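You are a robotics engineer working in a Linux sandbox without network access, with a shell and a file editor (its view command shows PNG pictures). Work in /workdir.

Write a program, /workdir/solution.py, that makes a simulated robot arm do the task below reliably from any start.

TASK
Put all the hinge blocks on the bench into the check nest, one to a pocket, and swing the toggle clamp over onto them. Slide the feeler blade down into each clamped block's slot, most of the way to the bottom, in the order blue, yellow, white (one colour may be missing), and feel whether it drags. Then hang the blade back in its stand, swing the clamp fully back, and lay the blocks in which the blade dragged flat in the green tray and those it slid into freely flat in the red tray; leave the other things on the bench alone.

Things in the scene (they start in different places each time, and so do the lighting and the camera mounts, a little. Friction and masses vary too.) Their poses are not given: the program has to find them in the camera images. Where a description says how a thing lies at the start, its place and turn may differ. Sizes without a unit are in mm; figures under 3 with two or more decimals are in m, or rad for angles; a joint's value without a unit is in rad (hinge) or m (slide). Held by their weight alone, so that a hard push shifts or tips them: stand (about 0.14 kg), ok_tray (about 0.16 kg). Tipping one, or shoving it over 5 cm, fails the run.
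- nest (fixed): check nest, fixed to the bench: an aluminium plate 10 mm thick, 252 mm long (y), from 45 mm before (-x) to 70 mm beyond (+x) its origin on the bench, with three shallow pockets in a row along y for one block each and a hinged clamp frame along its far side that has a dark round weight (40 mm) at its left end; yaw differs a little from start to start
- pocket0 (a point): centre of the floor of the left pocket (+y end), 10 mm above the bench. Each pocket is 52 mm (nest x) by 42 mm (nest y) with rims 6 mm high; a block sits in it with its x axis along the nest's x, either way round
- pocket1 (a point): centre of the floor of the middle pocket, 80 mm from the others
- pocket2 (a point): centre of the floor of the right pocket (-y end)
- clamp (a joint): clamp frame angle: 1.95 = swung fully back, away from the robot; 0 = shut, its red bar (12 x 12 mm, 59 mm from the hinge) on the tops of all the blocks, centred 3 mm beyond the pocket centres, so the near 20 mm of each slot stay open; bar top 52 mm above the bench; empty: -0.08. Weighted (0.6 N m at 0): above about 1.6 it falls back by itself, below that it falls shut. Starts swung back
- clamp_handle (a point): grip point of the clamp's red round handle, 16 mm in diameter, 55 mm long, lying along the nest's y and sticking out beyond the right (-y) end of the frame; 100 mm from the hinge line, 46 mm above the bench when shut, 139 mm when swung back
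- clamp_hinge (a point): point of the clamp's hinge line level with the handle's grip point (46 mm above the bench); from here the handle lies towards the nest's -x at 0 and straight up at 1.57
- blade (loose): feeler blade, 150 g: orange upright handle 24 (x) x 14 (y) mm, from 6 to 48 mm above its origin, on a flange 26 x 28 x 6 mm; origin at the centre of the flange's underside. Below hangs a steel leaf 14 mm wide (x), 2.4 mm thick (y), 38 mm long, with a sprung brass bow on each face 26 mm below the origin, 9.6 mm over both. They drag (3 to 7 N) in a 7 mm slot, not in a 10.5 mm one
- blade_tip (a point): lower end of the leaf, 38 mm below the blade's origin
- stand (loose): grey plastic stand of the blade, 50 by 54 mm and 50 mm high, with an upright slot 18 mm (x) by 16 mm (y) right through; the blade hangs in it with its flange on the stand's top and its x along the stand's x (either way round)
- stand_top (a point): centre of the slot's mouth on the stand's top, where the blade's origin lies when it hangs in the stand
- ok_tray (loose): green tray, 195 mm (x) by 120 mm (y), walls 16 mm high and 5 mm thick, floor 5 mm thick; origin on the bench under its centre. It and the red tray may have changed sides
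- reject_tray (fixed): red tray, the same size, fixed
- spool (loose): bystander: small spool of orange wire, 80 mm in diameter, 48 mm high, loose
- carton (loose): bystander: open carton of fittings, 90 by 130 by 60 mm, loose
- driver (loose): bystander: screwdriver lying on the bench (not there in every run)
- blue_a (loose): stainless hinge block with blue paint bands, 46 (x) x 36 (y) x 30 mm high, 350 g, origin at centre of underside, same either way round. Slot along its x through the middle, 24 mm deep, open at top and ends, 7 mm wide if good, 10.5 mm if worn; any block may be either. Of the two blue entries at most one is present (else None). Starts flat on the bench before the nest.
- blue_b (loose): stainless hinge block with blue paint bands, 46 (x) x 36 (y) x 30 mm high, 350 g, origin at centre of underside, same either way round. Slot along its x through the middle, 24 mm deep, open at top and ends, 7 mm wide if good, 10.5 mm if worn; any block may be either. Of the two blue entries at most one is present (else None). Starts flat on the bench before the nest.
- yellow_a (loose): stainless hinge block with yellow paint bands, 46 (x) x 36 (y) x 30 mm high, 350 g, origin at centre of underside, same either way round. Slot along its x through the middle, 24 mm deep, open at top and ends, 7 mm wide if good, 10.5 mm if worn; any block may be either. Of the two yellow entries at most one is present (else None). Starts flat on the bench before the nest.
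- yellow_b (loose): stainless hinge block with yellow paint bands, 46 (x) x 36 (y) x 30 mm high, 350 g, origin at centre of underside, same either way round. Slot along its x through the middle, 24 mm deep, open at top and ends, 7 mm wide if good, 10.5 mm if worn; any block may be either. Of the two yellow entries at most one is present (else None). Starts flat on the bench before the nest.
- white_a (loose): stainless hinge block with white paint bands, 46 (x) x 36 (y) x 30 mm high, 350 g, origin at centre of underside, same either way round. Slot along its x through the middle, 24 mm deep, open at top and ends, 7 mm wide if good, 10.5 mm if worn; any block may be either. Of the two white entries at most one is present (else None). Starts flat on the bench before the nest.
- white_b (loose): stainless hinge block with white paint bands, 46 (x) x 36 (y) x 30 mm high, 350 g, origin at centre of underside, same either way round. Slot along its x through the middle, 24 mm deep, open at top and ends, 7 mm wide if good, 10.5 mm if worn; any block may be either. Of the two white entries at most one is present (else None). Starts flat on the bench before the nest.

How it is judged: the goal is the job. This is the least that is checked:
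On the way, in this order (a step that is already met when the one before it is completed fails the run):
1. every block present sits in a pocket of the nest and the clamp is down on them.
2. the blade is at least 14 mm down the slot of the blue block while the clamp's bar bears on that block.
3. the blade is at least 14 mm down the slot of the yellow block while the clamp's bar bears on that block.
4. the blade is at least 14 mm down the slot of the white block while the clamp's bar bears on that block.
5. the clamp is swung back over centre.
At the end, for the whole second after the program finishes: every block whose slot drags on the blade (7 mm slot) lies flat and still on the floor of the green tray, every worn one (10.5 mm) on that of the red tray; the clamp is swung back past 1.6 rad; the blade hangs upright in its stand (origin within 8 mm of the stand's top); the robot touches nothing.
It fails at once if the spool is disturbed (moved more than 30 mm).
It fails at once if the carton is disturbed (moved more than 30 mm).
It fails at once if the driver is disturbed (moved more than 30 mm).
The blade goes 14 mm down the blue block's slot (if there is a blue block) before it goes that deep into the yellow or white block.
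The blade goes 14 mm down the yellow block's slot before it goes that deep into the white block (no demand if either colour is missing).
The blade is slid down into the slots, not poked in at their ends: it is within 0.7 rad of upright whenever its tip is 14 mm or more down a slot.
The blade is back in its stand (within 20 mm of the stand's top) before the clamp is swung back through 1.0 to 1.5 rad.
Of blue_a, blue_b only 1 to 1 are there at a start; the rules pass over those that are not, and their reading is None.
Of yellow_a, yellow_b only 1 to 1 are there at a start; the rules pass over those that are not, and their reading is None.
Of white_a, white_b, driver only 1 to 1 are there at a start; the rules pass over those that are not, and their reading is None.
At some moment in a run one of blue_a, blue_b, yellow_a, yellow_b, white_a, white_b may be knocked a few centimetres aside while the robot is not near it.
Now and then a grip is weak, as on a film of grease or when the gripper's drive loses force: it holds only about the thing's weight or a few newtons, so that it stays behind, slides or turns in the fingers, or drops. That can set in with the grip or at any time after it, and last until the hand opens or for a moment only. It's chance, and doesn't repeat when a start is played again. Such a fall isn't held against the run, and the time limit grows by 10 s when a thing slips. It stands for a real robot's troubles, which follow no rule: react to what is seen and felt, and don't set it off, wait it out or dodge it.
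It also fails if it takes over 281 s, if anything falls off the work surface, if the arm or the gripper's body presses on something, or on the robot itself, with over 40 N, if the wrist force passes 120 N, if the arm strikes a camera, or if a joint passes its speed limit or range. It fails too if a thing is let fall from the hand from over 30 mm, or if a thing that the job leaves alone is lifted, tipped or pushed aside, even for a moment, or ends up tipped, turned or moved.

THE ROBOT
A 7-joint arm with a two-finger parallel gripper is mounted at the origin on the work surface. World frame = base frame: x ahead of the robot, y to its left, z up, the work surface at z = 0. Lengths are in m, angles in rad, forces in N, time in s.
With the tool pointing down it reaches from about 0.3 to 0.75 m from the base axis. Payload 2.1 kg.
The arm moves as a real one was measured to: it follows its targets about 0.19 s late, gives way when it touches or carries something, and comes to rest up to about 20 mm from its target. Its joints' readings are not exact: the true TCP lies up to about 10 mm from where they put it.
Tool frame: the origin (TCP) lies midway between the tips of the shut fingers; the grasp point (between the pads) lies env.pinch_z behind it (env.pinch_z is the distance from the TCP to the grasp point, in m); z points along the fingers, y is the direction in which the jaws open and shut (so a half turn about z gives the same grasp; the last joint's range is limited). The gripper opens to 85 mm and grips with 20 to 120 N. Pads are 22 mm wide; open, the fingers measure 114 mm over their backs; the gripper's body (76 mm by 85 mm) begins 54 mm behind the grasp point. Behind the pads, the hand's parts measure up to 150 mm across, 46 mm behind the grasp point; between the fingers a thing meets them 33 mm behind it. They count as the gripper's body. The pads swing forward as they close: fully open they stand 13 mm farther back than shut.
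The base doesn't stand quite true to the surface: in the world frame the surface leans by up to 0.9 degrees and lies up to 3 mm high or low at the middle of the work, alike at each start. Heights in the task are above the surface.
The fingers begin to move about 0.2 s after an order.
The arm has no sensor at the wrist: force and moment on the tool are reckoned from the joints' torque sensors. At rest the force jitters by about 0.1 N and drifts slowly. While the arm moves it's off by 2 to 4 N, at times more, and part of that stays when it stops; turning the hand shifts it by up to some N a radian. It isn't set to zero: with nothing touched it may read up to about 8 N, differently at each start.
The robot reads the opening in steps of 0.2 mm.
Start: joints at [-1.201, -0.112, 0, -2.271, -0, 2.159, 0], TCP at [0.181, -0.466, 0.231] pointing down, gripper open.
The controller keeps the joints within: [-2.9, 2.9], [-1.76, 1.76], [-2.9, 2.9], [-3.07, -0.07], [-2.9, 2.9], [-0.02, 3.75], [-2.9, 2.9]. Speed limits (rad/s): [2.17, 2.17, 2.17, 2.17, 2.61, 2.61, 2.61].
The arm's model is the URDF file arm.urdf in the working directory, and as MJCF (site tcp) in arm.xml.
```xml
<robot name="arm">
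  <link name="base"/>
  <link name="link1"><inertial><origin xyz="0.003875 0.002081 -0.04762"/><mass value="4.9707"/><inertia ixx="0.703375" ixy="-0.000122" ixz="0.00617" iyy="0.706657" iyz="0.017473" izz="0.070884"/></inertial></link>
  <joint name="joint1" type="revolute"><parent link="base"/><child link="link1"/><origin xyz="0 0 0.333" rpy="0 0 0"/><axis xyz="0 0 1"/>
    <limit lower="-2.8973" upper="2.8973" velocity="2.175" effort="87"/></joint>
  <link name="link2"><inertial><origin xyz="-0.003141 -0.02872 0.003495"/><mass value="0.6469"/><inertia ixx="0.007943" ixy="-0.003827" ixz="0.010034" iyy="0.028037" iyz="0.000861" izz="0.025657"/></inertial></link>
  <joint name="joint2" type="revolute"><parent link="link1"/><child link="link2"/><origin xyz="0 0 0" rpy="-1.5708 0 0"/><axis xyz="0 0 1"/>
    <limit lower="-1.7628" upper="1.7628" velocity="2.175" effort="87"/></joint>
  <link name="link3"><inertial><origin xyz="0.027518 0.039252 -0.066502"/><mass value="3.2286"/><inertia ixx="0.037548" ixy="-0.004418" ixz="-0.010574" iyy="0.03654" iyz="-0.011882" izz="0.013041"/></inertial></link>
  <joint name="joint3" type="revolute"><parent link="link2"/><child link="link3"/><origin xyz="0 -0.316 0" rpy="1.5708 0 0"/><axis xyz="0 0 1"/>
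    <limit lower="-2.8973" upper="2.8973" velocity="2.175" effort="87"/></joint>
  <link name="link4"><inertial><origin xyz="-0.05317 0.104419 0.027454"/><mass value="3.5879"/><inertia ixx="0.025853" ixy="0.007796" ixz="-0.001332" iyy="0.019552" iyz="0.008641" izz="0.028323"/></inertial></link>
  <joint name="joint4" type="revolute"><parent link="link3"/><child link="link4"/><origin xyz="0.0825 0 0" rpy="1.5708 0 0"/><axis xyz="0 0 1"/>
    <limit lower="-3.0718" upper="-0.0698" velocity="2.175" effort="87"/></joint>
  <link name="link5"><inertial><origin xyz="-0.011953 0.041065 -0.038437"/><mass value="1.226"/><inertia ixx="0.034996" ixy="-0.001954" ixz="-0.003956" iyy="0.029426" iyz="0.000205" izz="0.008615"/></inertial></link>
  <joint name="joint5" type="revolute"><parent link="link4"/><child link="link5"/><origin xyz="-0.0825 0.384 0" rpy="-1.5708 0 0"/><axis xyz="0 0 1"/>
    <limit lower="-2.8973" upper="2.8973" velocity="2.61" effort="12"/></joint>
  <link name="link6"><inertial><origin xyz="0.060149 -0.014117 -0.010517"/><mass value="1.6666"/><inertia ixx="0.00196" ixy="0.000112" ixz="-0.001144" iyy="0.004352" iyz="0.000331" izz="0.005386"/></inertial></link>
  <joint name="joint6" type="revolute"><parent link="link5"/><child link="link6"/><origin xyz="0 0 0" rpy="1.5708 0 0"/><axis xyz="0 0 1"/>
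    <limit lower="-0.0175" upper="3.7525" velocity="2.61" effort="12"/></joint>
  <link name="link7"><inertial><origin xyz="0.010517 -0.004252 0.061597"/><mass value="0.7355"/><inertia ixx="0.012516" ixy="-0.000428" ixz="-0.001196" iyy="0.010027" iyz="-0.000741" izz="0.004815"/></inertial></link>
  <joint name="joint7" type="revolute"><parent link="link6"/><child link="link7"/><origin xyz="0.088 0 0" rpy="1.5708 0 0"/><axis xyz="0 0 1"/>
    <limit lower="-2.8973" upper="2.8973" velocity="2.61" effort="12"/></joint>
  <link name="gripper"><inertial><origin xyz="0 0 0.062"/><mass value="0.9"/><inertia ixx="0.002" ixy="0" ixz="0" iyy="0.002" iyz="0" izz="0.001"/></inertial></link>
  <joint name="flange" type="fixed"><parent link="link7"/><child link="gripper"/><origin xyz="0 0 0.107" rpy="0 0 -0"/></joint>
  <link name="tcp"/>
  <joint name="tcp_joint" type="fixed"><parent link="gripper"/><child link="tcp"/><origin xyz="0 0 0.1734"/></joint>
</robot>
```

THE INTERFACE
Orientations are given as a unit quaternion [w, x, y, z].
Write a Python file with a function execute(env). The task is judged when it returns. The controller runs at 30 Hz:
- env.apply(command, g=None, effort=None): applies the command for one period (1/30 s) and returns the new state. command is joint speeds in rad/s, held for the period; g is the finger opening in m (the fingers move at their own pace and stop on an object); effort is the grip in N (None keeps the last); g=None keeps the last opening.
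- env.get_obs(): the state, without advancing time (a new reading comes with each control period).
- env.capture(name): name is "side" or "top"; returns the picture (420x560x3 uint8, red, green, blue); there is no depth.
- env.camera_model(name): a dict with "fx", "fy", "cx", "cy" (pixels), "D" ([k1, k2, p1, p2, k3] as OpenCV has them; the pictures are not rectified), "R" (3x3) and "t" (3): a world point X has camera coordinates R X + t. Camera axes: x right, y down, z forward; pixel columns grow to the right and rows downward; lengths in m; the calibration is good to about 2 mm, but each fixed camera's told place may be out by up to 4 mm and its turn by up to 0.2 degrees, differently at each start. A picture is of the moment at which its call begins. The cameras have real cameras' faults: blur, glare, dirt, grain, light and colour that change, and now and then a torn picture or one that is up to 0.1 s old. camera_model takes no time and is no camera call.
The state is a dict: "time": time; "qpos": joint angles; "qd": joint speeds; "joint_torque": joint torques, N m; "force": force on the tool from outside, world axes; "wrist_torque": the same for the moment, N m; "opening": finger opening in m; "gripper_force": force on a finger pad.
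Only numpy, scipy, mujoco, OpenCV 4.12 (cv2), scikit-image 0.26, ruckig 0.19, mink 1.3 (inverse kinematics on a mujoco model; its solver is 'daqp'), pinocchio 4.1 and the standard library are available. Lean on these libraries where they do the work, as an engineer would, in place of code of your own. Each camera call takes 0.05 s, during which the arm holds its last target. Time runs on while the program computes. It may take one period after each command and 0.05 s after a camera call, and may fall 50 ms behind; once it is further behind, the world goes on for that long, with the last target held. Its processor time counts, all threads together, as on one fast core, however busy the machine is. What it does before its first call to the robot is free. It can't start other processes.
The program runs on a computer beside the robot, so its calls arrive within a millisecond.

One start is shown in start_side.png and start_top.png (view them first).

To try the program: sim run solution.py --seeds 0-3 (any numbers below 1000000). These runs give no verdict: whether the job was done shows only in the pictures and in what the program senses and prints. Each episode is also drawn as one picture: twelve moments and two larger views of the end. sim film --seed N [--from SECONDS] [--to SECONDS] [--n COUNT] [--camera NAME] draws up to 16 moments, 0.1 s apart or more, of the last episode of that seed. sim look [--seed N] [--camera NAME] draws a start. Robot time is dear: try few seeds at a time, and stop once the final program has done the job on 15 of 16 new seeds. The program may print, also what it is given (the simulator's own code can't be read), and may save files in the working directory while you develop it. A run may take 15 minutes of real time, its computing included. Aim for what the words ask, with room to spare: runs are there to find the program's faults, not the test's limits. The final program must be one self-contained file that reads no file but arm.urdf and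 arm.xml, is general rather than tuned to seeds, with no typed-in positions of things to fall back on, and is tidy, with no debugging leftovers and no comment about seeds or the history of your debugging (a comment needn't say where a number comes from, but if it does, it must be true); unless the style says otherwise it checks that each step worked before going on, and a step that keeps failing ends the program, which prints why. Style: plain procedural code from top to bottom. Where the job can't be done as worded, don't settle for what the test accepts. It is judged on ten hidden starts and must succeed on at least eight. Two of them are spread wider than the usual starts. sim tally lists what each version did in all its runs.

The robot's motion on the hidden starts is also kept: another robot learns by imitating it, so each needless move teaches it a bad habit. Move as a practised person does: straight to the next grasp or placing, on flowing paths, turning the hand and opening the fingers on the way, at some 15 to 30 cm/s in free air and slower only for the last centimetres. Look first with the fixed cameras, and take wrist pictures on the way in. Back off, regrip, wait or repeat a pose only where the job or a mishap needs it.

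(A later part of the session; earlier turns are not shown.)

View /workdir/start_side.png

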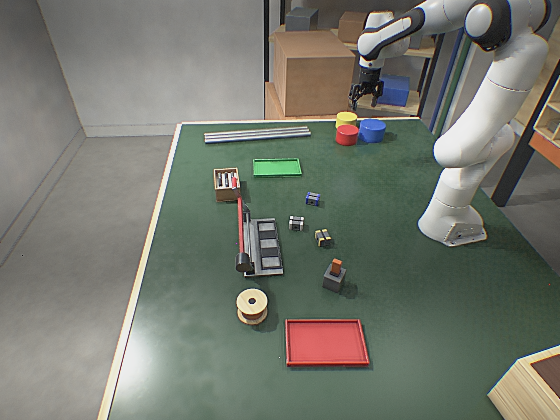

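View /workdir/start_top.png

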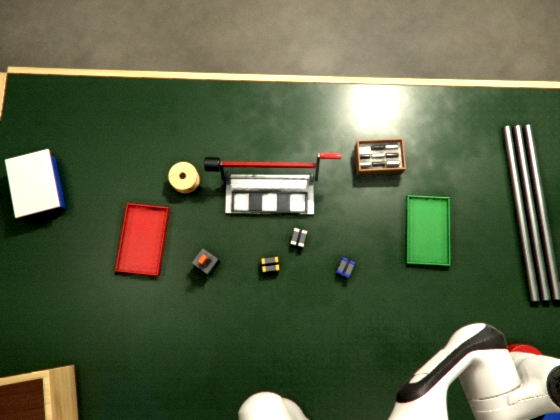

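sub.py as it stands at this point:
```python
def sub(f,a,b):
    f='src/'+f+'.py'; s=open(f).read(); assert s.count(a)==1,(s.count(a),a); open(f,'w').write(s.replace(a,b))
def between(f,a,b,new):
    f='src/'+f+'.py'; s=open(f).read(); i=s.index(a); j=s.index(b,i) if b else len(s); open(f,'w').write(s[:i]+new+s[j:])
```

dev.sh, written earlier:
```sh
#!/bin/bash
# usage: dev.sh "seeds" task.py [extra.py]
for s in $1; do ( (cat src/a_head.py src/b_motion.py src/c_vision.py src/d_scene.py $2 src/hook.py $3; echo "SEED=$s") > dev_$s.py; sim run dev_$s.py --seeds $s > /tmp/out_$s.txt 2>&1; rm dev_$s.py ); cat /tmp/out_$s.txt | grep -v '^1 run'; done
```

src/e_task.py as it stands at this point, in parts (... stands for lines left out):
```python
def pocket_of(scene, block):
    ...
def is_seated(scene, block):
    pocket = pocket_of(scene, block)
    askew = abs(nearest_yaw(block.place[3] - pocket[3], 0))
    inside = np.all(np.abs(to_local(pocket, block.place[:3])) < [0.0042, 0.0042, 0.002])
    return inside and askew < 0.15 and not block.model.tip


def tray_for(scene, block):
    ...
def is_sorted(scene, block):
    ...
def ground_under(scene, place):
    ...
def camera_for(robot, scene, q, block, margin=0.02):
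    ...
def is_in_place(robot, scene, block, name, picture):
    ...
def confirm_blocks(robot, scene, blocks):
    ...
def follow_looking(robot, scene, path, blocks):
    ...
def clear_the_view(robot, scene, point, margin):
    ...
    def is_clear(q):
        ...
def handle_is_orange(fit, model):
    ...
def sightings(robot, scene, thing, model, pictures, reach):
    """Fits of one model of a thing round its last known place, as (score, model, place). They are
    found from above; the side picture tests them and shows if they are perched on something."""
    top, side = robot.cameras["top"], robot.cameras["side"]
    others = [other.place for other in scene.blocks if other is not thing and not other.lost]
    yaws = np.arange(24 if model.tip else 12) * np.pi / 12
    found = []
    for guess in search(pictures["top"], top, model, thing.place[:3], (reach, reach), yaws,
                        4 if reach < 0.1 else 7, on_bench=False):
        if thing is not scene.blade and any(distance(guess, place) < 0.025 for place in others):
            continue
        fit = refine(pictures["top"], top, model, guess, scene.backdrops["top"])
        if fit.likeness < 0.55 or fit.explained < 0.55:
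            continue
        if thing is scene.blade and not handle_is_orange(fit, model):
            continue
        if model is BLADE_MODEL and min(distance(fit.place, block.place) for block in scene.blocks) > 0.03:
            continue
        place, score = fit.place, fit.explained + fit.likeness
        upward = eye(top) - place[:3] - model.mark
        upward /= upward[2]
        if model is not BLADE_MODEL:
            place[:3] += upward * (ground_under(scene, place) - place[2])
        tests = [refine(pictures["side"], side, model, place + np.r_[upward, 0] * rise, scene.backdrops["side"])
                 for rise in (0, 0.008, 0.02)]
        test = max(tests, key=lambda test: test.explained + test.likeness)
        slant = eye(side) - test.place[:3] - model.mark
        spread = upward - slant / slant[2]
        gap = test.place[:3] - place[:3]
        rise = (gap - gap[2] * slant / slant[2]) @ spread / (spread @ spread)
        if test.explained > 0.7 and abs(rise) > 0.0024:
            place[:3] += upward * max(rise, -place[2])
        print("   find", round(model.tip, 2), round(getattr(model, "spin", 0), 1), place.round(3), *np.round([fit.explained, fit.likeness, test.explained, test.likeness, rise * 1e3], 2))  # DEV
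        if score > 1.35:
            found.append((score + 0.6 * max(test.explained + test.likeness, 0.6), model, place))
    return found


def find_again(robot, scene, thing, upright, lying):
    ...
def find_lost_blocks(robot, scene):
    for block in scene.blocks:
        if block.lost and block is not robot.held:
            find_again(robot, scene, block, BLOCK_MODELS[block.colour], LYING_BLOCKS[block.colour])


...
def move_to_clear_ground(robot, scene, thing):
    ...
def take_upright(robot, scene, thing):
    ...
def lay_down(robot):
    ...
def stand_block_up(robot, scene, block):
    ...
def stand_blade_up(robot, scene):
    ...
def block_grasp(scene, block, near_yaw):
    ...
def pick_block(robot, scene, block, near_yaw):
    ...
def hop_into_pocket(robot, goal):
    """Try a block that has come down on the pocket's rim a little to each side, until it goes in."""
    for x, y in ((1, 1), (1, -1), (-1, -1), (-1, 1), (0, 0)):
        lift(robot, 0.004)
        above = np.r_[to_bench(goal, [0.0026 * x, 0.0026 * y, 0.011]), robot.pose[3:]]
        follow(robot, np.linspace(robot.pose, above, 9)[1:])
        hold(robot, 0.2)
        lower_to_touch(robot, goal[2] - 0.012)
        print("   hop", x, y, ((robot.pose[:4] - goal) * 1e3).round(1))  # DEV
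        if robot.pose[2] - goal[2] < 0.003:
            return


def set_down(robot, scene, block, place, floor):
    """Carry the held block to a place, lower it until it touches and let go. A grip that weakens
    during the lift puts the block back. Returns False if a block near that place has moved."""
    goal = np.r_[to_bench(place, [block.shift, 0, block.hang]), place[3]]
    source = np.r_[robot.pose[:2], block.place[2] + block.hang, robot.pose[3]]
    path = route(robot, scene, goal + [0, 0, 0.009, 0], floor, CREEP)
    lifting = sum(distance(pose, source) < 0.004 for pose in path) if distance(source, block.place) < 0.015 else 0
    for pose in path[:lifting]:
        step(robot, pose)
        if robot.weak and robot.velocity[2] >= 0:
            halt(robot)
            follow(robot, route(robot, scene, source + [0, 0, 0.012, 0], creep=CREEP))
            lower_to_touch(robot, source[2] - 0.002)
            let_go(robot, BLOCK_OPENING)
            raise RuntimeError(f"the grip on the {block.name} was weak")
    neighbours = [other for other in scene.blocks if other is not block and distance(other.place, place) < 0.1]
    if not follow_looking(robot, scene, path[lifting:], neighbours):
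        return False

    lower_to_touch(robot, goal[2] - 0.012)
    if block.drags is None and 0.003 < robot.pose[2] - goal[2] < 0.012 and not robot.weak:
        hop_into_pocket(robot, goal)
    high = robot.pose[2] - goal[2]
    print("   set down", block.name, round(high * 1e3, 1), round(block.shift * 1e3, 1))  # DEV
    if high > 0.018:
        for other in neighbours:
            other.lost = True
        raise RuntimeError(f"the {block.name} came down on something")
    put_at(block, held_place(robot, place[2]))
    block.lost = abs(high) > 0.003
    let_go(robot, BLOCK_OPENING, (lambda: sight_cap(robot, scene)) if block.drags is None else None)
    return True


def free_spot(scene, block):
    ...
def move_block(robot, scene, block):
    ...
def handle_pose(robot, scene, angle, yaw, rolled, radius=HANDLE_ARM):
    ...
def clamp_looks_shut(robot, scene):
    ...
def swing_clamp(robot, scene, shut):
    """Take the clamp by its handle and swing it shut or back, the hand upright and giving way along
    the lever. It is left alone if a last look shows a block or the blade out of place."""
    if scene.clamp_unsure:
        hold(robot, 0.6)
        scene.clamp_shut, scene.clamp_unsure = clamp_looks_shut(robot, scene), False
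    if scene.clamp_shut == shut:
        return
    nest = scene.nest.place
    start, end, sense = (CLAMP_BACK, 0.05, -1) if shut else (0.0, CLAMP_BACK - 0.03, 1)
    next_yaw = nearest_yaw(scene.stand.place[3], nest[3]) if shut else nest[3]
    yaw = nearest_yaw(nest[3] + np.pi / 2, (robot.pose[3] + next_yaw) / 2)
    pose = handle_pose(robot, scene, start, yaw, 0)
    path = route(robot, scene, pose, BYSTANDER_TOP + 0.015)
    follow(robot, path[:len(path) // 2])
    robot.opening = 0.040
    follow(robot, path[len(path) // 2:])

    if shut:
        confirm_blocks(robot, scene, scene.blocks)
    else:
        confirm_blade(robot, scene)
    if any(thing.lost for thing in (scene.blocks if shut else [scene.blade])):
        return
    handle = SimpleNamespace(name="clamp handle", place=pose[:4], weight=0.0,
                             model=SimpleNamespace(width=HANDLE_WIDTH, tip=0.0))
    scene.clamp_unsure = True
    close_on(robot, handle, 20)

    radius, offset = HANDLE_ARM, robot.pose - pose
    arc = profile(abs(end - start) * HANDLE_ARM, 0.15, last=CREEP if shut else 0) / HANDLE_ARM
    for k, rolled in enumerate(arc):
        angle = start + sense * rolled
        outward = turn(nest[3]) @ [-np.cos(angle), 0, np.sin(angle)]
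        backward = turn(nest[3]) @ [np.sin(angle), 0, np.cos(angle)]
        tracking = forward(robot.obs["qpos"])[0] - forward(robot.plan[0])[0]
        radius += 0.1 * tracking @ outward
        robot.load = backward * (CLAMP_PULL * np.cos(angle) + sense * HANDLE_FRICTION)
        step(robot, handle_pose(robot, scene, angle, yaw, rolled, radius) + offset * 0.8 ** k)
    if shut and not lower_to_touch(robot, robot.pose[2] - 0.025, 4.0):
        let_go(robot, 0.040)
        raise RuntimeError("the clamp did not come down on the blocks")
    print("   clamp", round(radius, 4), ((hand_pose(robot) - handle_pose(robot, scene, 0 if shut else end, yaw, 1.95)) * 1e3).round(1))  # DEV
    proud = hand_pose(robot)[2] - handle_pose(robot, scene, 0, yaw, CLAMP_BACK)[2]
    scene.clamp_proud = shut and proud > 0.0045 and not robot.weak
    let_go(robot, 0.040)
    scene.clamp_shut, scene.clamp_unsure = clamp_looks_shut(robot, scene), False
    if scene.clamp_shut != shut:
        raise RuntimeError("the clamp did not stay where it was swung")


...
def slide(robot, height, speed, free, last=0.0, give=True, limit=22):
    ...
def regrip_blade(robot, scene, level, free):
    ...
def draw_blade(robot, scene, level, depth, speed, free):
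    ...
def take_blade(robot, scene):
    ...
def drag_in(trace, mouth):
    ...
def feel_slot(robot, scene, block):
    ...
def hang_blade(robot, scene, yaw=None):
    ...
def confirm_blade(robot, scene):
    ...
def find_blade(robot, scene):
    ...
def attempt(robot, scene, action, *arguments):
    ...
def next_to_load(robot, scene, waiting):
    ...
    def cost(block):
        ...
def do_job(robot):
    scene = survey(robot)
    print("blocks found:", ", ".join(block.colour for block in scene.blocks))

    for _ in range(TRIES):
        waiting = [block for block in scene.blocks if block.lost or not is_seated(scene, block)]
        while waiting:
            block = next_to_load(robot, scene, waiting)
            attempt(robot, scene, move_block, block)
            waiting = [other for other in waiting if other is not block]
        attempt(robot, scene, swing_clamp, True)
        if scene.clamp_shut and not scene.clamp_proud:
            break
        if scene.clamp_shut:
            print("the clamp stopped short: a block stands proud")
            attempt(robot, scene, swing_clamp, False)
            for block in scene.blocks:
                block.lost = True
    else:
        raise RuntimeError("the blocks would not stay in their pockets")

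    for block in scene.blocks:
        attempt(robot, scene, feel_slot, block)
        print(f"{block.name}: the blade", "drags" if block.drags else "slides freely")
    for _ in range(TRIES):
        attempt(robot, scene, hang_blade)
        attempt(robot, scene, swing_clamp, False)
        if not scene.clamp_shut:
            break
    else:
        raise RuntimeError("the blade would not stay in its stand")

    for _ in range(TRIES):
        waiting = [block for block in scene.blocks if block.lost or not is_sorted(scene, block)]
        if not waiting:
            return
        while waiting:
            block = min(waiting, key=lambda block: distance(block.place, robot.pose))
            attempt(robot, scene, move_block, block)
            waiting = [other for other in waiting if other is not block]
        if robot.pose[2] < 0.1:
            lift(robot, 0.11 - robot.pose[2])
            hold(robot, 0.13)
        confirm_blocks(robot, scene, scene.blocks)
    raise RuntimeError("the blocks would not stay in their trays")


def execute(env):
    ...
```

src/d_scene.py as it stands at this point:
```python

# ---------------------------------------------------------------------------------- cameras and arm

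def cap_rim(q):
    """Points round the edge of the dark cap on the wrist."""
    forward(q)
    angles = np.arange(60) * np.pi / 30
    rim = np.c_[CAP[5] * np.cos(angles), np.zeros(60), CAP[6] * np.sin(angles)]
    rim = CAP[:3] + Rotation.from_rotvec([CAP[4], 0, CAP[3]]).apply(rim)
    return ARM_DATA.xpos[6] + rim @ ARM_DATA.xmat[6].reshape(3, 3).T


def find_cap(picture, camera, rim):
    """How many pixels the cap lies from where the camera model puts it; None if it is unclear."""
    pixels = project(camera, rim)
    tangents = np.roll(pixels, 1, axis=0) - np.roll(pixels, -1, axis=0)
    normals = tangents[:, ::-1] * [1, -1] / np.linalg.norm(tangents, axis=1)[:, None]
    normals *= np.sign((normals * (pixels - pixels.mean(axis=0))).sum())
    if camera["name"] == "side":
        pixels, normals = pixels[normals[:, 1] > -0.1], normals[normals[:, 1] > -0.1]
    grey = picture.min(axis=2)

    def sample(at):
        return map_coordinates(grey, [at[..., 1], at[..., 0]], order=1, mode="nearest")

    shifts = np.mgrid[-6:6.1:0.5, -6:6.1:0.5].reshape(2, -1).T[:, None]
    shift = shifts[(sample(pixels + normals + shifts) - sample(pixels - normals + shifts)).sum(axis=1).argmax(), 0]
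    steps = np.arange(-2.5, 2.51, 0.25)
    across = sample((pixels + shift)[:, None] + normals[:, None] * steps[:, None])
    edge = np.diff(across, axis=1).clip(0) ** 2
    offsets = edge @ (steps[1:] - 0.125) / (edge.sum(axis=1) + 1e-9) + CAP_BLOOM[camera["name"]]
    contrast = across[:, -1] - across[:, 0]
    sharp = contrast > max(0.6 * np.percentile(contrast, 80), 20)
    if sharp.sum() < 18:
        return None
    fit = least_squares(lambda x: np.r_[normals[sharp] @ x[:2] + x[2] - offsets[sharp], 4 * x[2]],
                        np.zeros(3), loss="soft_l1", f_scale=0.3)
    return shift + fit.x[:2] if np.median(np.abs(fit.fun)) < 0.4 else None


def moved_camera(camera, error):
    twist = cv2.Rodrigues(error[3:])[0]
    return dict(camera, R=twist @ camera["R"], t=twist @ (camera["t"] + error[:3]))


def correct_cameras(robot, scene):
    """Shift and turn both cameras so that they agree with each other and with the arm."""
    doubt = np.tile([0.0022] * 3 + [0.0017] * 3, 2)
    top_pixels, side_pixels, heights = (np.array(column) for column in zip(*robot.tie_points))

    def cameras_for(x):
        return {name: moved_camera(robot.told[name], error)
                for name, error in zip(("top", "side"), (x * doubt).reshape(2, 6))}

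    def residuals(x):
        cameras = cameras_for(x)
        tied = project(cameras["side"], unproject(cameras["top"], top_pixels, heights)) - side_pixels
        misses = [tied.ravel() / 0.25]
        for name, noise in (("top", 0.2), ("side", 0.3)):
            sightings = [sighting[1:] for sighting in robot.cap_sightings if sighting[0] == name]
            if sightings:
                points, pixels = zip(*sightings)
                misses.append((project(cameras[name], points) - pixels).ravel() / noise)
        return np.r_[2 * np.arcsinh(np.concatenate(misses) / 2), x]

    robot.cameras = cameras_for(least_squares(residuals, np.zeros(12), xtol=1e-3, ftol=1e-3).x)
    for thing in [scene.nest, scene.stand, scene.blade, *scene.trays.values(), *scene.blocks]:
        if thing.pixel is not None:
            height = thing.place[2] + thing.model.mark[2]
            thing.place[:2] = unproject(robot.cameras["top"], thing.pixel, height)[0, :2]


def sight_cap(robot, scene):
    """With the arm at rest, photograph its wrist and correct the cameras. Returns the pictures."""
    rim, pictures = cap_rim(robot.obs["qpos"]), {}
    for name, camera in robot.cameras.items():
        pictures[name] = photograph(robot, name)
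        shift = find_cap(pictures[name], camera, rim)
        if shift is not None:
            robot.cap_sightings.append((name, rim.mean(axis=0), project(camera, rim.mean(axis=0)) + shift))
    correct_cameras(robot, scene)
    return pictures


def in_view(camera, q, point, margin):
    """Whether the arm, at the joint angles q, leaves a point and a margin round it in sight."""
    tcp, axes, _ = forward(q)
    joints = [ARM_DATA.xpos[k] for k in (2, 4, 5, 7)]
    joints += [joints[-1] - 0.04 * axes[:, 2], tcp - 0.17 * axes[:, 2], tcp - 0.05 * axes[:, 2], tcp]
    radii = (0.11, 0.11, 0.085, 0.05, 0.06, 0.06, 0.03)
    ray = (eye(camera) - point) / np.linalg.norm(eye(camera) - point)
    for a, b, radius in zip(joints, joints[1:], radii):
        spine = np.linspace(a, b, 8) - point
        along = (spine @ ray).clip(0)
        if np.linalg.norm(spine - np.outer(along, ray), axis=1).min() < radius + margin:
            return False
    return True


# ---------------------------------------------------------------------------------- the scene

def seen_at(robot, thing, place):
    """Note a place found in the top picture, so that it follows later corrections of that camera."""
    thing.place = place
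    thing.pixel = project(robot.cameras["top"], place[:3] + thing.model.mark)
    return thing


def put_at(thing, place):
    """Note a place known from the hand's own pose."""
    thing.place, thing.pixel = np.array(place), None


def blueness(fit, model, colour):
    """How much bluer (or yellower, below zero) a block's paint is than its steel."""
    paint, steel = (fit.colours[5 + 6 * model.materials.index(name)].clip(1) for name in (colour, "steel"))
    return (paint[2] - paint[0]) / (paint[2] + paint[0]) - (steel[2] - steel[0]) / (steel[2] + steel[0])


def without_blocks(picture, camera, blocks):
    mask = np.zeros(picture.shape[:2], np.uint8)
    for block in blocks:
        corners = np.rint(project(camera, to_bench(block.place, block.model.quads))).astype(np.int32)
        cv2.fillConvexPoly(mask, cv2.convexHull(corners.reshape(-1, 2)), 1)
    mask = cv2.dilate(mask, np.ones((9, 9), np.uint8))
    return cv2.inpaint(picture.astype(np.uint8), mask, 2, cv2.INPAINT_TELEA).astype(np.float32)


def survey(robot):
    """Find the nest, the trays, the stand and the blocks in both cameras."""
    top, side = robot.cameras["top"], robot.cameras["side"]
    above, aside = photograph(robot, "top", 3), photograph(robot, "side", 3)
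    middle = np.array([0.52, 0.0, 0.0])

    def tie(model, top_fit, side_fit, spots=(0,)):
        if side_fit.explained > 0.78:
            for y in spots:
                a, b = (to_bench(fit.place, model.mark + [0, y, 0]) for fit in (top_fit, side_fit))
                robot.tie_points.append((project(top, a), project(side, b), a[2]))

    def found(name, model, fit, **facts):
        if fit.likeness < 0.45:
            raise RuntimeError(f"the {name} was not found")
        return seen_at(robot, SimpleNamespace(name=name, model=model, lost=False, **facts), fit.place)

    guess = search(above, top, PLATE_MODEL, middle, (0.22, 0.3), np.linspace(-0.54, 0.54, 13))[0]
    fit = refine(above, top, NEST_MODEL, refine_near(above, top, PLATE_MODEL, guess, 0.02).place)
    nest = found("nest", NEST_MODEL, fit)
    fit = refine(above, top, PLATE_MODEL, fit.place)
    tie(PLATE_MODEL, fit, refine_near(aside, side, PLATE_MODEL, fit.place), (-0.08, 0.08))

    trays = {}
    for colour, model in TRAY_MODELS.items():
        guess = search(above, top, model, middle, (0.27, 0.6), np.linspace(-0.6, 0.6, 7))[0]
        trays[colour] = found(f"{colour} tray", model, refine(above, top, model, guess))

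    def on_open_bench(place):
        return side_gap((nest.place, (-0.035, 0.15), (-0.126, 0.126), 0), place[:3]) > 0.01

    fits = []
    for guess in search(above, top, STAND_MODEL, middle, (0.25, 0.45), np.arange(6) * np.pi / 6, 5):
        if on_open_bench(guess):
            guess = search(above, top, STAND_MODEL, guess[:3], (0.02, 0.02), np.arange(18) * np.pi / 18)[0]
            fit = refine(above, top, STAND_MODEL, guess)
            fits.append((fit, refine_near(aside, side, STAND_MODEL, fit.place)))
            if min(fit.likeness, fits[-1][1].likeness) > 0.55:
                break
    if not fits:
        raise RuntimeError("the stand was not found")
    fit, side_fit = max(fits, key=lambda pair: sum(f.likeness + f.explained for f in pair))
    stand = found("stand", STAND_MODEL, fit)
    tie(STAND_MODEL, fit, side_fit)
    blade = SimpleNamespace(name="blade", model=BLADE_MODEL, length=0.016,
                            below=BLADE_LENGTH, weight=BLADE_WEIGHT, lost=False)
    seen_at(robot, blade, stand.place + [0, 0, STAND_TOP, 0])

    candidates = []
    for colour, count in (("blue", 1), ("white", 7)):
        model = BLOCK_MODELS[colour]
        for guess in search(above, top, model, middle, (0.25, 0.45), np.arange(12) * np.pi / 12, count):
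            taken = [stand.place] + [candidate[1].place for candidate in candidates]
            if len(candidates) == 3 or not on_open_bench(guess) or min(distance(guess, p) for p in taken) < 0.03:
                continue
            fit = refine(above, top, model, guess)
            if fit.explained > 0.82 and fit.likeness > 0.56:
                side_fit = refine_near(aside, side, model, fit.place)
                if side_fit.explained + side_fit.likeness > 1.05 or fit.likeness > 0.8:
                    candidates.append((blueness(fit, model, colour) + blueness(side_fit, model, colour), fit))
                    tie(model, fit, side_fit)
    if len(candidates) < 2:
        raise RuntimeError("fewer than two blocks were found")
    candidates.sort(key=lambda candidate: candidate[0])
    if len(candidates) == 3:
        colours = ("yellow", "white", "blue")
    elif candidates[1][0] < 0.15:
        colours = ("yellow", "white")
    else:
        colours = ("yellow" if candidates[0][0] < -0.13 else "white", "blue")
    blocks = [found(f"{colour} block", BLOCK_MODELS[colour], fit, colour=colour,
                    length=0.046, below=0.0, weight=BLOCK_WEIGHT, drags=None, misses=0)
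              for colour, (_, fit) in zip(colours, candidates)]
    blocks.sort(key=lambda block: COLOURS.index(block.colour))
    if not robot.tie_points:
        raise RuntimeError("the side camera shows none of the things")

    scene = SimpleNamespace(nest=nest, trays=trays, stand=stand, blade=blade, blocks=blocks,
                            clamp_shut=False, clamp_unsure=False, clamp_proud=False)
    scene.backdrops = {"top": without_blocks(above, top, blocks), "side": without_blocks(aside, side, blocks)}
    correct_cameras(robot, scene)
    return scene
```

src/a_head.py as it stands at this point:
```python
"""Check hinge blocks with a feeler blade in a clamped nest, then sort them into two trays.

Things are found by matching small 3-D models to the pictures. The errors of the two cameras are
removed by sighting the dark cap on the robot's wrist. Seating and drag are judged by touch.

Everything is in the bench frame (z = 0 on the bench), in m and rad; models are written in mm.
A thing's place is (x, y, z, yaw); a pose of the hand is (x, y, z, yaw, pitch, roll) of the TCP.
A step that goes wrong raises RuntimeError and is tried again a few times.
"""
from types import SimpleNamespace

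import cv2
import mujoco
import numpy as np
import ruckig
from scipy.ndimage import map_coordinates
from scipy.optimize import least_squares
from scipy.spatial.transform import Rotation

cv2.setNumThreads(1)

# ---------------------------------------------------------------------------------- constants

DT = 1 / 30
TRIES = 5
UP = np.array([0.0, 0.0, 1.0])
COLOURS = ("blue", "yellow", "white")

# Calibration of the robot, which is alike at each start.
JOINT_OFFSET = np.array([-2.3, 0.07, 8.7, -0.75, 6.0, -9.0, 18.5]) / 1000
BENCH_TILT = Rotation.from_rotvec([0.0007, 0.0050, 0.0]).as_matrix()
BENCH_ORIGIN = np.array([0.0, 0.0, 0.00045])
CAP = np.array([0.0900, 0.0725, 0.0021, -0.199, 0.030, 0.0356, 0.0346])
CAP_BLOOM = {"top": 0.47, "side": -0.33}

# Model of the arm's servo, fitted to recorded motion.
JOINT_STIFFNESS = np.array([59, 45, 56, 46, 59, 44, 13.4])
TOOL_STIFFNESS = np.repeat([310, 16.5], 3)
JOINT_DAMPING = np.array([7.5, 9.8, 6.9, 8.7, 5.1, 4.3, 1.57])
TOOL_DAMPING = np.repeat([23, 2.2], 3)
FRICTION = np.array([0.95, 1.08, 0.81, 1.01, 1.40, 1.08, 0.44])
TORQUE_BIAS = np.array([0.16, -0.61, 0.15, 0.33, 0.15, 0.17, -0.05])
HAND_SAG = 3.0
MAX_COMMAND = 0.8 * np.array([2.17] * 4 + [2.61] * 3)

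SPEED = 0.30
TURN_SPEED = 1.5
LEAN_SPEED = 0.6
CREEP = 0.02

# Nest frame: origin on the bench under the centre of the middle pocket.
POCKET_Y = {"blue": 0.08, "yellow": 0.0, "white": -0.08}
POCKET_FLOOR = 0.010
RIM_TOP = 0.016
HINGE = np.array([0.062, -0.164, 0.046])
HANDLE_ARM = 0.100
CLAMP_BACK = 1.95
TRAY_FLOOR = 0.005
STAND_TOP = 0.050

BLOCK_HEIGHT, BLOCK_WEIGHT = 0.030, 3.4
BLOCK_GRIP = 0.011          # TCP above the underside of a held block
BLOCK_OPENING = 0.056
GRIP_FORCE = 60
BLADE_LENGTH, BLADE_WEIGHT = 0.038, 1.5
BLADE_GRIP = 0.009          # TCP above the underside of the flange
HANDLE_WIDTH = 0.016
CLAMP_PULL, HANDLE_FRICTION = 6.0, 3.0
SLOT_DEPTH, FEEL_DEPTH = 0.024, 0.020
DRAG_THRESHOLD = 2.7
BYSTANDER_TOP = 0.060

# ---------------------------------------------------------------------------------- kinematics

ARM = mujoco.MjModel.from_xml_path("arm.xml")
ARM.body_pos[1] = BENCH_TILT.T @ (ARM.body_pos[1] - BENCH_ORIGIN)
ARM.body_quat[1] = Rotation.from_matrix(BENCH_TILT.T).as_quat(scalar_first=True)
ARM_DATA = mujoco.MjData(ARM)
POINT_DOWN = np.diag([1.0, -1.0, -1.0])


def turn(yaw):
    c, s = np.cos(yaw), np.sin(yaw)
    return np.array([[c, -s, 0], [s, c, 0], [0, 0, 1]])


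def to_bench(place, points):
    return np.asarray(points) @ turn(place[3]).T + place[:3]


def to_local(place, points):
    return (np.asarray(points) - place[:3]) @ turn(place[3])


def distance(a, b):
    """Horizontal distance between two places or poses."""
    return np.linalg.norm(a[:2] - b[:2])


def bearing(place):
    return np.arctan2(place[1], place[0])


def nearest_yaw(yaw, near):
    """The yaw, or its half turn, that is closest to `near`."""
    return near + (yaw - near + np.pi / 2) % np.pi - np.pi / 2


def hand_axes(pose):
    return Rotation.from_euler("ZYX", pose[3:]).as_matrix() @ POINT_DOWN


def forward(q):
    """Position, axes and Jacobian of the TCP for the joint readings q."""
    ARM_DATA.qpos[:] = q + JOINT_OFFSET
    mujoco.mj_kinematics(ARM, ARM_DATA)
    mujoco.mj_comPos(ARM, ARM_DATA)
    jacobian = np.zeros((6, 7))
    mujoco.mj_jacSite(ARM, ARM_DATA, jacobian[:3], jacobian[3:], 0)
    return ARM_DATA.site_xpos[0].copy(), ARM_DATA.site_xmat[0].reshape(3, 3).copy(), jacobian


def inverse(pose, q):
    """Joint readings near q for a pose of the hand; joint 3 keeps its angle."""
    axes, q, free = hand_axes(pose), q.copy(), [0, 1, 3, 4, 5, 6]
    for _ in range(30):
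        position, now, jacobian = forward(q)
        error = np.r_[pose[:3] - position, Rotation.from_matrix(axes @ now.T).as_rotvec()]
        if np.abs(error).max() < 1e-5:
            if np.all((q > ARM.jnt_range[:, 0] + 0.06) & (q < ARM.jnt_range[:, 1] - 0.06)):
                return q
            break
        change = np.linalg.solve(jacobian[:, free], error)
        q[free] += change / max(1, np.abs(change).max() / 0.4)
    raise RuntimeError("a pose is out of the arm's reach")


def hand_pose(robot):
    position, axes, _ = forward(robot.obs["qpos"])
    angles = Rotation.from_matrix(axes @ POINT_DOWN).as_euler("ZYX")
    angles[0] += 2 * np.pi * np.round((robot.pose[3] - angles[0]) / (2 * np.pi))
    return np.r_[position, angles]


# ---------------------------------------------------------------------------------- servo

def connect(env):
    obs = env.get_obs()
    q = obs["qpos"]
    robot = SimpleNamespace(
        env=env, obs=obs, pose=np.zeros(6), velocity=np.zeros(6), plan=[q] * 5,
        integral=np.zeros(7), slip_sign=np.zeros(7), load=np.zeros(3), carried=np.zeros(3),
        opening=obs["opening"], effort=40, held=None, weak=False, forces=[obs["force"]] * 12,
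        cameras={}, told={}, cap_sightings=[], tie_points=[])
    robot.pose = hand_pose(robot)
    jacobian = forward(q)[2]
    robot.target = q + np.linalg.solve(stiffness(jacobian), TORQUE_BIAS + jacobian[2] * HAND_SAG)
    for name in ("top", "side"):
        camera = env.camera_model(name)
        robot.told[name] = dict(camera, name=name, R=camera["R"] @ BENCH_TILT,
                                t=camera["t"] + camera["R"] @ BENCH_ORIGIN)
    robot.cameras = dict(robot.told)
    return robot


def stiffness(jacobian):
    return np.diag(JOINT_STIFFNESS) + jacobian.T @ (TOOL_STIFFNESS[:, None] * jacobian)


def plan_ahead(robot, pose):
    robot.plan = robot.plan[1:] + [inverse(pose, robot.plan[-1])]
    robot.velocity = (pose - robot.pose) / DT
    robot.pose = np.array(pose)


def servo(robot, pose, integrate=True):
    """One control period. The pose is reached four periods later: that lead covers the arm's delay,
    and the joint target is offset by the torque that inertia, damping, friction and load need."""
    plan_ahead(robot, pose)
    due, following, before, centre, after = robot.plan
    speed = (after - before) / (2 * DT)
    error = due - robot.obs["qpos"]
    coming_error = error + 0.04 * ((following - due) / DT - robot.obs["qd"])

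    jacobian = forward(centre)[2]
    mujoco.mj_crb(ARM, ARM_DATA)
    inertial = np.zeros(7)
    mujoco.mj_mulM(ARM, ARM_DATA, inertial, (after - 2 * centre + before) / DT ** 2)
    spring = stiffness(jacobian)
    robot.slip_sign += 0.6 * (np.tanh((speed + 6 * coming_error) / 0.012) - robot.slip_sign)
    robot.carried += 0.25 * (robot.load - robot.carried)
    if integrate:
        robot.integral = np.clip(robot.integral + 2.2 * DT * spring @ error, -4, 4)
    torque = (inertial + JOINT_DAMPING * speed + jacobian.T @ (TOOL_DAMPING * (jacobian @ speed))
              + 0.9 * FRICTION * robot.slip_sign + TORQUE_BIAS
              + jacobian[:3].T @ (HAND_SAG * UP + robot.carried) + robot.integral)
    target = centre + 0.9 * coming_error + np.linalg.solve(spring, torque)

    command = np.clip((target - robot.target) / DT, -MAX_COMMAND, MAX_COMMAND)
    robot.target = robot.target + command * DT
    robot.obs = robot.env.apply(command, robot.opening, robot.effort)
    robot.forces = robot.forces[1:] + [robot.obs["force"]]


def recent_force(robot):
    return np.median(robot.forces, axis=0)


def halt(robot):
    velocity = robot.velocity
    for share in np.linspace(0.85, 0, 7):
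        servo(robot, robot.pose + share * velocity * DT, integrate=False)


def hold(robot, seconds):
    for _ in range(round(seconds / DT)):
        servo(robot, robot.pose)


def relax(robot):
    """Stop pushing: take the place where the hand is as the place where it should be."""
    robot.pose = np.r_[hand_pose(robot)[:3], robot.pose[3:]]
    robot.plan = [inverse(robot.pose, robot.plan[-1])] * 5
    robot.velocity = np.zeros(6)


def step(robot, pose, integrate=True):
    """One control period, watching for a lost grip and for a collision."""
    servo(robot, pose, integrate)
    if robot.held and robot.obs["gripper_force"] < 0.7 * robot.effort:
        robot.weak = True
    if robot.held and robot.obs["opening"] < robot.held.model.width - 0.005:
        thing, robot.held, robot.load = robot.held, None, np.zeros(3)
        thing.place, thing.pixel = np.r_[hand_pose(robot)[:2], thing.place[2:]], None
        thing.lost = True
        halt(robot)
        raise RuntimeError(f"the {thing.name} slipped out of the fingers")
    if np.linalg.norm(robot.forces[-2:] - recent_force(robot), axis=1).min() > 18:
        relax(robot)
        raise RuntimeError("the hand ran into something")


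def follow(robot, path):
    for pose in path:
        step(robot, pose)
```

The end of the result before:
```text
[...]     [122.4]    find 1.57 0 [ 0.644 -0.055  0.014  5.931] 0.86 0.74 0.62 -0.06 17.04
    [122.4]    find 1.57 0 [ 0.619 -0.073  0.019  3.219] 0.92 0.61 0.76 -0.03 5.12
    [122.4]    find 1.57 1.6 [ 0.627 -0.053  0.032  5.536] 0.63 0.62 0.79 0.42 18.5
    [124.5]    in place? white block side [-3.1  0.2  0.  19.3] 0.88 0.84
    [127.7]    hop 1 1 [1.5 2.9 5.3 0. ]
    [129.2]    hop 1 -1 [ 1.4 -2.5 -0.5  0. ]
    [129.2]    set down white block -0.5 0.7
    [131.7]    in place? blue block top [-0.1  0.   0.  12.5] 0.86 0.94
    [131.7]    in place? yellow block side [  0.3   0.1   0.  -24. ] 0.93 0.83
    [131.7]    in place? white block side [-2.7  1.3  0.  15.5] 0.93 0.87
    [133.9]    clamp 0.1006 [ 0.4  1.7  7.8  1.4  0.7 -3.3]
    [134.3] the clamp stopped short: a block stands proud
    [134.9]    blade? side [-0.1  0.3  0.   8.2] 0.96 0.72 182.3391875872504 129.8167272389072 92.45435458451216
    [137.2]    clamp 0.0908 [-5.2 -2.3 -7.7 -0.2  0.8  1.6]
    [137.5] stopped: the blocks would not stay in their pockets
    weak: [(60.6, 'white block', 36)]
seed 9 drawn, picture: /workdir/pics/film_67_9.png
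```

```bash
cd /workdir; export OMP_NUM_THREADS=1; cp data/r_9.pkl data/stress9.pkl; python3 - <<'E'
from sub import *
sub('e_task','''< [0.0042, 0.0042, 0.002])
    return inside and askew < 0.15 and not block.model.tip''','''< [0.005, 0.005, 0.002])
    return inside and askew < 0.15 and not block.model.tip and not block.proud''')
sub('d_scene','drags=None, misses=0)','drags=None, proud=False, misses=0)')
sub('a_head','RIM_TOP = 0.016\n','RIM_TOP = 0.016\nPROUD = 0.0045              # stopping this far short means that a block is on a rim\n')
sub('e_task','if robot.pose[2] - goal[2] < 0.003:\n            return','if robot.pose[2] - goal[2] < PROUD:\n            return')
sub('e_task','block.drags is None and 0.003 < robot.pose[2]','block.drags is None and PROUD < robot.pose[2]')
sub('e_task','    block.lost = abs(high) > 0.003\n','    block.lost, block.proud = abs(high) > 0.003, high > PROUD\n')
sub('e_task','proud > 0.0045','proud > PROUD')
sub('e_task','''            for block in scene.blocks:
                block.lost = True
''','''            for block in scene.blocks:
                block.proud = True
''')
sub('e_task','''    for guess in search(pictures["top"], top, model, thing.place[:3], (reach, reach), yaws,
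                        4 if reach < 0.1 else 7, on_bench=False):
''','''    guesses = search(pictures["top"], top, model, thing.place[:3], (reach, reach), yaws,
                     4 if reach < 0.1 else 7, on_bench=False)
    for guess in [thing.place] * (model is thing.model) + guesses:
''')
sub('e_task','if fit.likeness < 0.55 or','if fit.likeness < 0.5 or')
sub('e_task','''        if score > 1.35:
''','''        if score > 1.35 and (rise < 0.012 or test.likeness > 0.5):
''')
E
cat > /tmp/off.py <<'E'
_set_down=set_down
_k=[0]
def set_down(robot,scene,block,place,floor):
    if block.drags is None and _k[0]<3:
        place=np.r_[to_bench(place,[(.008,0,0)[_k[0]],(0,0,.007)[_k[0]],0]),place[3]]; _k[0]+=1
        ok=_set_down(robot,scene,block,place,floor); print(to_local(pocket_of(scene,block),block.place[:3])*1e3); return ok
    return _set_down(robot,scene,block,place,floor)
E
./dev.sh 9 src/e_task.py /tmp/off.py | grep -v redness | cut -c1-170
```

```text
seed 9: ran (164.54 s, 4.46 s of it while the program computed)
  peaks (forces smoothed over 0.04 s; joint_speed as a share of its limit): {'wrist_N': 15.56, 'joint_speed': 0.7}
  printed:
    [0.0] blocks found: blue, yellow, white
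    [7.5]    hop 1 1 [1.8 3.3 5.8 0. ]
    [8.7]    hop 1 -1 [ 1.9 -2.4  5.8  0. ]
    [9.9]    hop -1 -1 [-2.8 -2.4  5.4  0. ]
    [11.1]    hop -1 1 [-4.1  2.5  5.4  0. ]
    [12.3]    hop 0 0 [-2.5  0.1  5.7  0. ]
    [12.3]    set down white block 5.7 0.8
    [12.6] [5.2605992 0.4598766 0.       ]
    [14.4]    find 0.0 0 [ 0.618 -0.078  0.014  0.043] 0.89 0.75 0.92 0.78 -2.16
    [14.4]    find 0.0 0 [ 0.618 -0.099  0.018  0.047] 0.77 0.72 0.86 0.16 3.9
    [14.4]    find 0.0 0 [ 0.618 -0.078  0.014  0.041] 0.89 0.75 0.92 0.78 -2.22
    [14.4]    find 1.57 0 [ 0.615 -0.094  0.041  3.289] 0.74 0.71 0.72 0.08 26.78
    [14.4]    find 1.57 0 [ 0.597 -0.074  0.014  6.222] 0.73 0.8 0.67 0.0 10.29
    [14.4]    find 1.57 0 [ 0.644 -0.056  0.014  5.908] 0.87 0.75 0.63 0.03 23.39
    [14.4]    find 1.57 1.6 [ 0.631 -0.054  0.036  5.642] 0.85 0.55 0.7 0.28 21.84
    [14.4]    find 3.14 0 [ 0.652 -0.058  0.014  1.082] 0.88 0.5 0.66 -0.07 13.87
    [16.6]    in place? white block side [ -2.5   3.4   0.  -64.6] 0.93 0.79
    [18.6]    set down white block 3.7 1.0
    [18.9] [-0.56559369  0.24663442  0.        ]
    [20.9]    find 0.0 0 [ 0.616 -0.079  0.01   0.056] 0.84 0.77 0.94 0.83 -0.44
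    [20.9]    find 0.0 0 [ 0.619 -0.098  0.02   0.093] 0.8 0.64 0.84 0.18 6.19
    [20.9]    find 0.0 0 [ 0.618 -0.078  0.01   0.059] 0.87 0.77 0.94 0.83 -3.59
    [20.9]    find 1.57 0 [ 0.607 -0.096  0.039  3.274] 0.57 0.85 0.93 0.17 25.18
    [20.9]    find 1.57 0 [ 0.64  -0.053  0.033  5.968] 0.86 0.79 0.82 0.15 18.67
    [20.9]    find 1.57 1.6 [ 0.628 -0.052  0.032  5.597] 0.82 0.63 0.83 0.46 18.06
    [23.2]    in place? blue block side [ 0.  -0.7  0.  13.5] 0.93 0.92
    [27.3]    hop 1 1 [ 1.6  3.1  5.4 -0. ]
    [28.5]    hop 1 -1 [ 1.9 -2.6  5.3 -0. ]
    [29.7]    hop -1 -1 [-2.9 -3.2  5.2 -0. ]
    [31.0]    hop -1 1 [-4.1  2.9  5.4 -0. ]
    [32.4]    hop 0 0 [-1.4 -0.4  5.4 -0. ]
    [32.4]    set down blue block 5.4 0.8
    [32.7] [-1.36448215  6.72111089  0.        ]
    [34.6]    find 0.0 0 [0.599 0.084 0.014 0.064] 0.92 0.92 0.87 0.76 -1.21
    [34.6]    find 0.0 0 [0.599 0.084 0.014 0.065] 0.92 0.92 0.87 0.76 -1.19
    [36.1]    in place? blue block side [ 1.   1.1  0.  31.4] 0.86 0.74
    [38.0]    set down blue block 3.7 0.9
    [40.3]    find 0.0 0 [0.605 0.081 0.013 0.042] 0.88 0.91 0.88 0.79 2.7
    [40.3]    find 0.0 0 [0.605 0.081 0.013 0.042] 0.88 0.91 0.88 0.79 2.61
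    [41.8]    in place? blue block side [-1.1  0.6  0.  21.5] 0.87 0.77
    [43.8]    set down blue block 2.5 1.1
    [45.0]    in place? yellow block side [-0.7  0.6  0.   8.9] 0.94 0.88
    [47.6] the grip on the yellow block was weak
    [49.7]    in place? blue block side [-1. -2.  0. -2.] 0.86 0.73
    [49.7]    in place? white block top [-7.4  1.1  0.  17.4] 0.89 0.93
    [49.7]    in place? white block top [-0.   0.6  0.  10.6] 0.76 0.44
    [52.3]    hop 1 1 [ 2.2  1.9 -0.1  0. ]
    [52.3]    set down yellow block -0.1 0.4
    [54.9]    in place? blue block top [ 0.4  0.4  0.  -8. ] 0.85 0.94
    [54.9]    in place? yellow block side [ -0.7   1.5   0.  -26.9] 0.9 0.8
    [54.9]    in place? white block side [ -0.8   2.1   0.  -94.1] 0.69 0.21
    [54.9]    in place? white block side [ -0.7   2.2   0.  -90.1] 0.67 0.18
    [57.3]    find 0.0 0 [ 0.612 -0.077  0.01   0.074] 0.81 0.79 0.9 0.82 -0.66
    [57.3]    find 0.0 0 [ 0.613 -0.099  0.02   0.071] 0.76 0.78 0.9 0.04 5.63
    [57.3]    find 0.0 0 [ 0.615 -0.077  0.01   0.078] 0.76 0.64 0.91 0.82 0.76
    [57.3]    find 1.57 0 [ 0.611 -0.093  0.044  3.321] 0.74 0.76 0.96 0.28 29.82
    [57.3]    find 1.57 0 [ 0.597 -0.073  0.018  0.091] 0.77 0.84 0.76 0.05 3.82
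    [57.3]    find 1.57 0 [ 0.59  -0.094  0.037  6.152] 0.58 0.73 0.97 -0.01 22.77
    [60.7]    in place? blue block top [  0.3   0.3   0.  -11.3] 0.86 0.94
    [60.7]    in place? yellow block side [ -0.7   1.6   0.  -26.1] 0.9 0.8
    [60.7]    in place? white block side [ -1.3   1.1   0.  -14.7] 0.91 0.82
    [62.9]    clamp 0.1004 [ 0.5  1.7  7.5  1.   0.6 -3. ]
    [63.3] the clamp stopped short: a block stands proud
    [63.9]    blade? side [-0.2  0.7  0.   2.3] 0.96 0.73 182.68644772137574 128.6290808070612 91.01334221708633
    [66.2]    clamp 0.0909 [-5.3 -2.7 -7.5 -0.3  1.4  1.5]
    [68.2]    in place? white block side [ -1.3   0.9   0.  -18.4] 0.92 0.82
    [70.4]    set down white block 0.1 0.1
    [71.4]    in place? yellow block side [ -0.5   1.7   0.  -21.9] 0.89 0.8
    [73.7]    set down yellow block 0.1 -0.2
    [74.7]    in place? blue block side [-0.5 -1.4  0.   3.2] 0.83 0.74
    [77.0]    set down blue block 0.2 -0.3
    [79.8]    in place? blue block top [ 0.7  0.1  0.  -8. ] 0.82 0.92
    [79.8]    in place? yellow block side [  0.3   1.4   0.  -24.6] 0.91 0.82
    [79.8]    in place? white block side [-0.9  1.   0.  -6. ] 0.93 0.85
    [82.0]    clamp 0.1006 [ 0.4  1.4  7.7  0.6  0.5 -3.7]
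    [82.4] the clamp stopped short: a block stands proud
    [83.0]    blade? side [-0.1  0.4  0.   6.8] 0.96 0.72 180.98223383411127 128.00370384028784 90.98035098223458
    [85.3]    clamp 0.0911 [-5.3 -2.9 -7.4 -0.2  1.7  1.6]
    [87.3]    in place? white block side [-0.8  1.   0.  -2.4] 0.93 0.85
    [89.5]    set down white block 0.1 0.2
    [90.5]    in place? yellow block side [  0.3   1.5   0.  -23.1] 0.91 0.81
    [92.8]    set down yellow block 0.1 -0.2
    [93.8]    in place? blue block side [-0.  -1.4  0.   4.5] 0.82 0.76
    [96.1]    set down blue block 0.2 -0.3
    [98.9]    in place? blue block top [  2.3   0.    0.  -22.8] 0.81 0.87
    [98.9]    in place? yellow block side [  0.8   1.5   0.  -17.8] 0.92 0.84
    [98.9]    in place? white block side [-0.1  1.2  0.  -5.8] 0.92 0.83
    [101.2]    clamp 0.1006 [ 0.4  1.5  7.7  0.5  0.3 -3.7]
    [101.5] the clamp stopped short: a block stands proud
    [102.2]    blade? side [-0.1  0.3  0.   7.7] 0.96 0.72 182.6396970820417 130.31021277128755 92.83210273058201
    [104.4]    clamp 0.0912 [-5.2 -2.8 -7.3 -0.2  1.7  1.5]
    [106.4]    in place? white block side [-0.1  1.1  0.  -4.1] 0.93 0.84
    [108.6]    set down white block 0.1 0.2
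    [109.6]    in place? yellow block side [  0.7   1.6   0.  -20.5] 0.91 0.83
    [111.9]    set down yellow block 0.1 -0.2
    [112.9]    in place? blue block side [ 0.7 -1.   0.  14.6] 0.84 0.75
    [115.3]    set down blue block 0.2 -0.1
    [118.1]    in place? blue block top [  2.5  -0.    0.  -29.6] 0.85 0.91
    [118.1]    in place? yellow block side [  1.2   1.6   0.  -16.7] 0.92 0.83
    [118.1]    in place? white block side [  0.1   1.6   0.  -40.7] 0.9 0.85
    [120.7]    clamp 0.1006 [ 0.1  1.4 -0.1  0.4 -0.  -3.1]
    [128.2]    drag blue block 1.06 0.0198 1.2
    [128.2] blue block: the blade slides freely
    [131.6]    drag yellow block 7.96 0.0195 12.6
    [131.6] yellow block: the blade drags
    [135.0]    drag white block 5.44 0.0191 10.0
    [135.0] white block: the blade drags
    [138.0]    hung [-1.2 -0.3  2.1  0. ]
    [140.9]    blade? side [-0.4  0.9 -0.   1.9] 0.96 0.72 178.23396391341018 125.86711987688199 89.50870386253462
    [143.1]    clamp 0.1009 [ 0.8 -2.7  0.3 -0.3  1.9 -3.8]
    [145.1]    in place? white block side [  0.2   1.6   0.  -32.3] 0.91 0.85
    [149.4]    set down white block -0.1 0.3
    [151.0]    in place? blue block top [  1.    2.    0.  -13.8] 0.75 0.9
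    [155.6]    set down blue block -0.0 0.2
    [157.5]    in place? yellow block side [  1.3   1.8   0.  -13.7] 0.93 0.82
    [160.4]    in place? white block side [ -1.1   0.2   0.  -17.2] 0.92 0.87
    [161.6]    set down yellow block -0.2 0.5
    [163.0]    in place? blue block top [  2.6   0.9   0.  -25.8] 0.94 0.89
    [163.0] done
    weak: [(46.4, 'yellow block', 31)]
seed 9 drawn, picture: /workdir/pics/film_68_9.png
```

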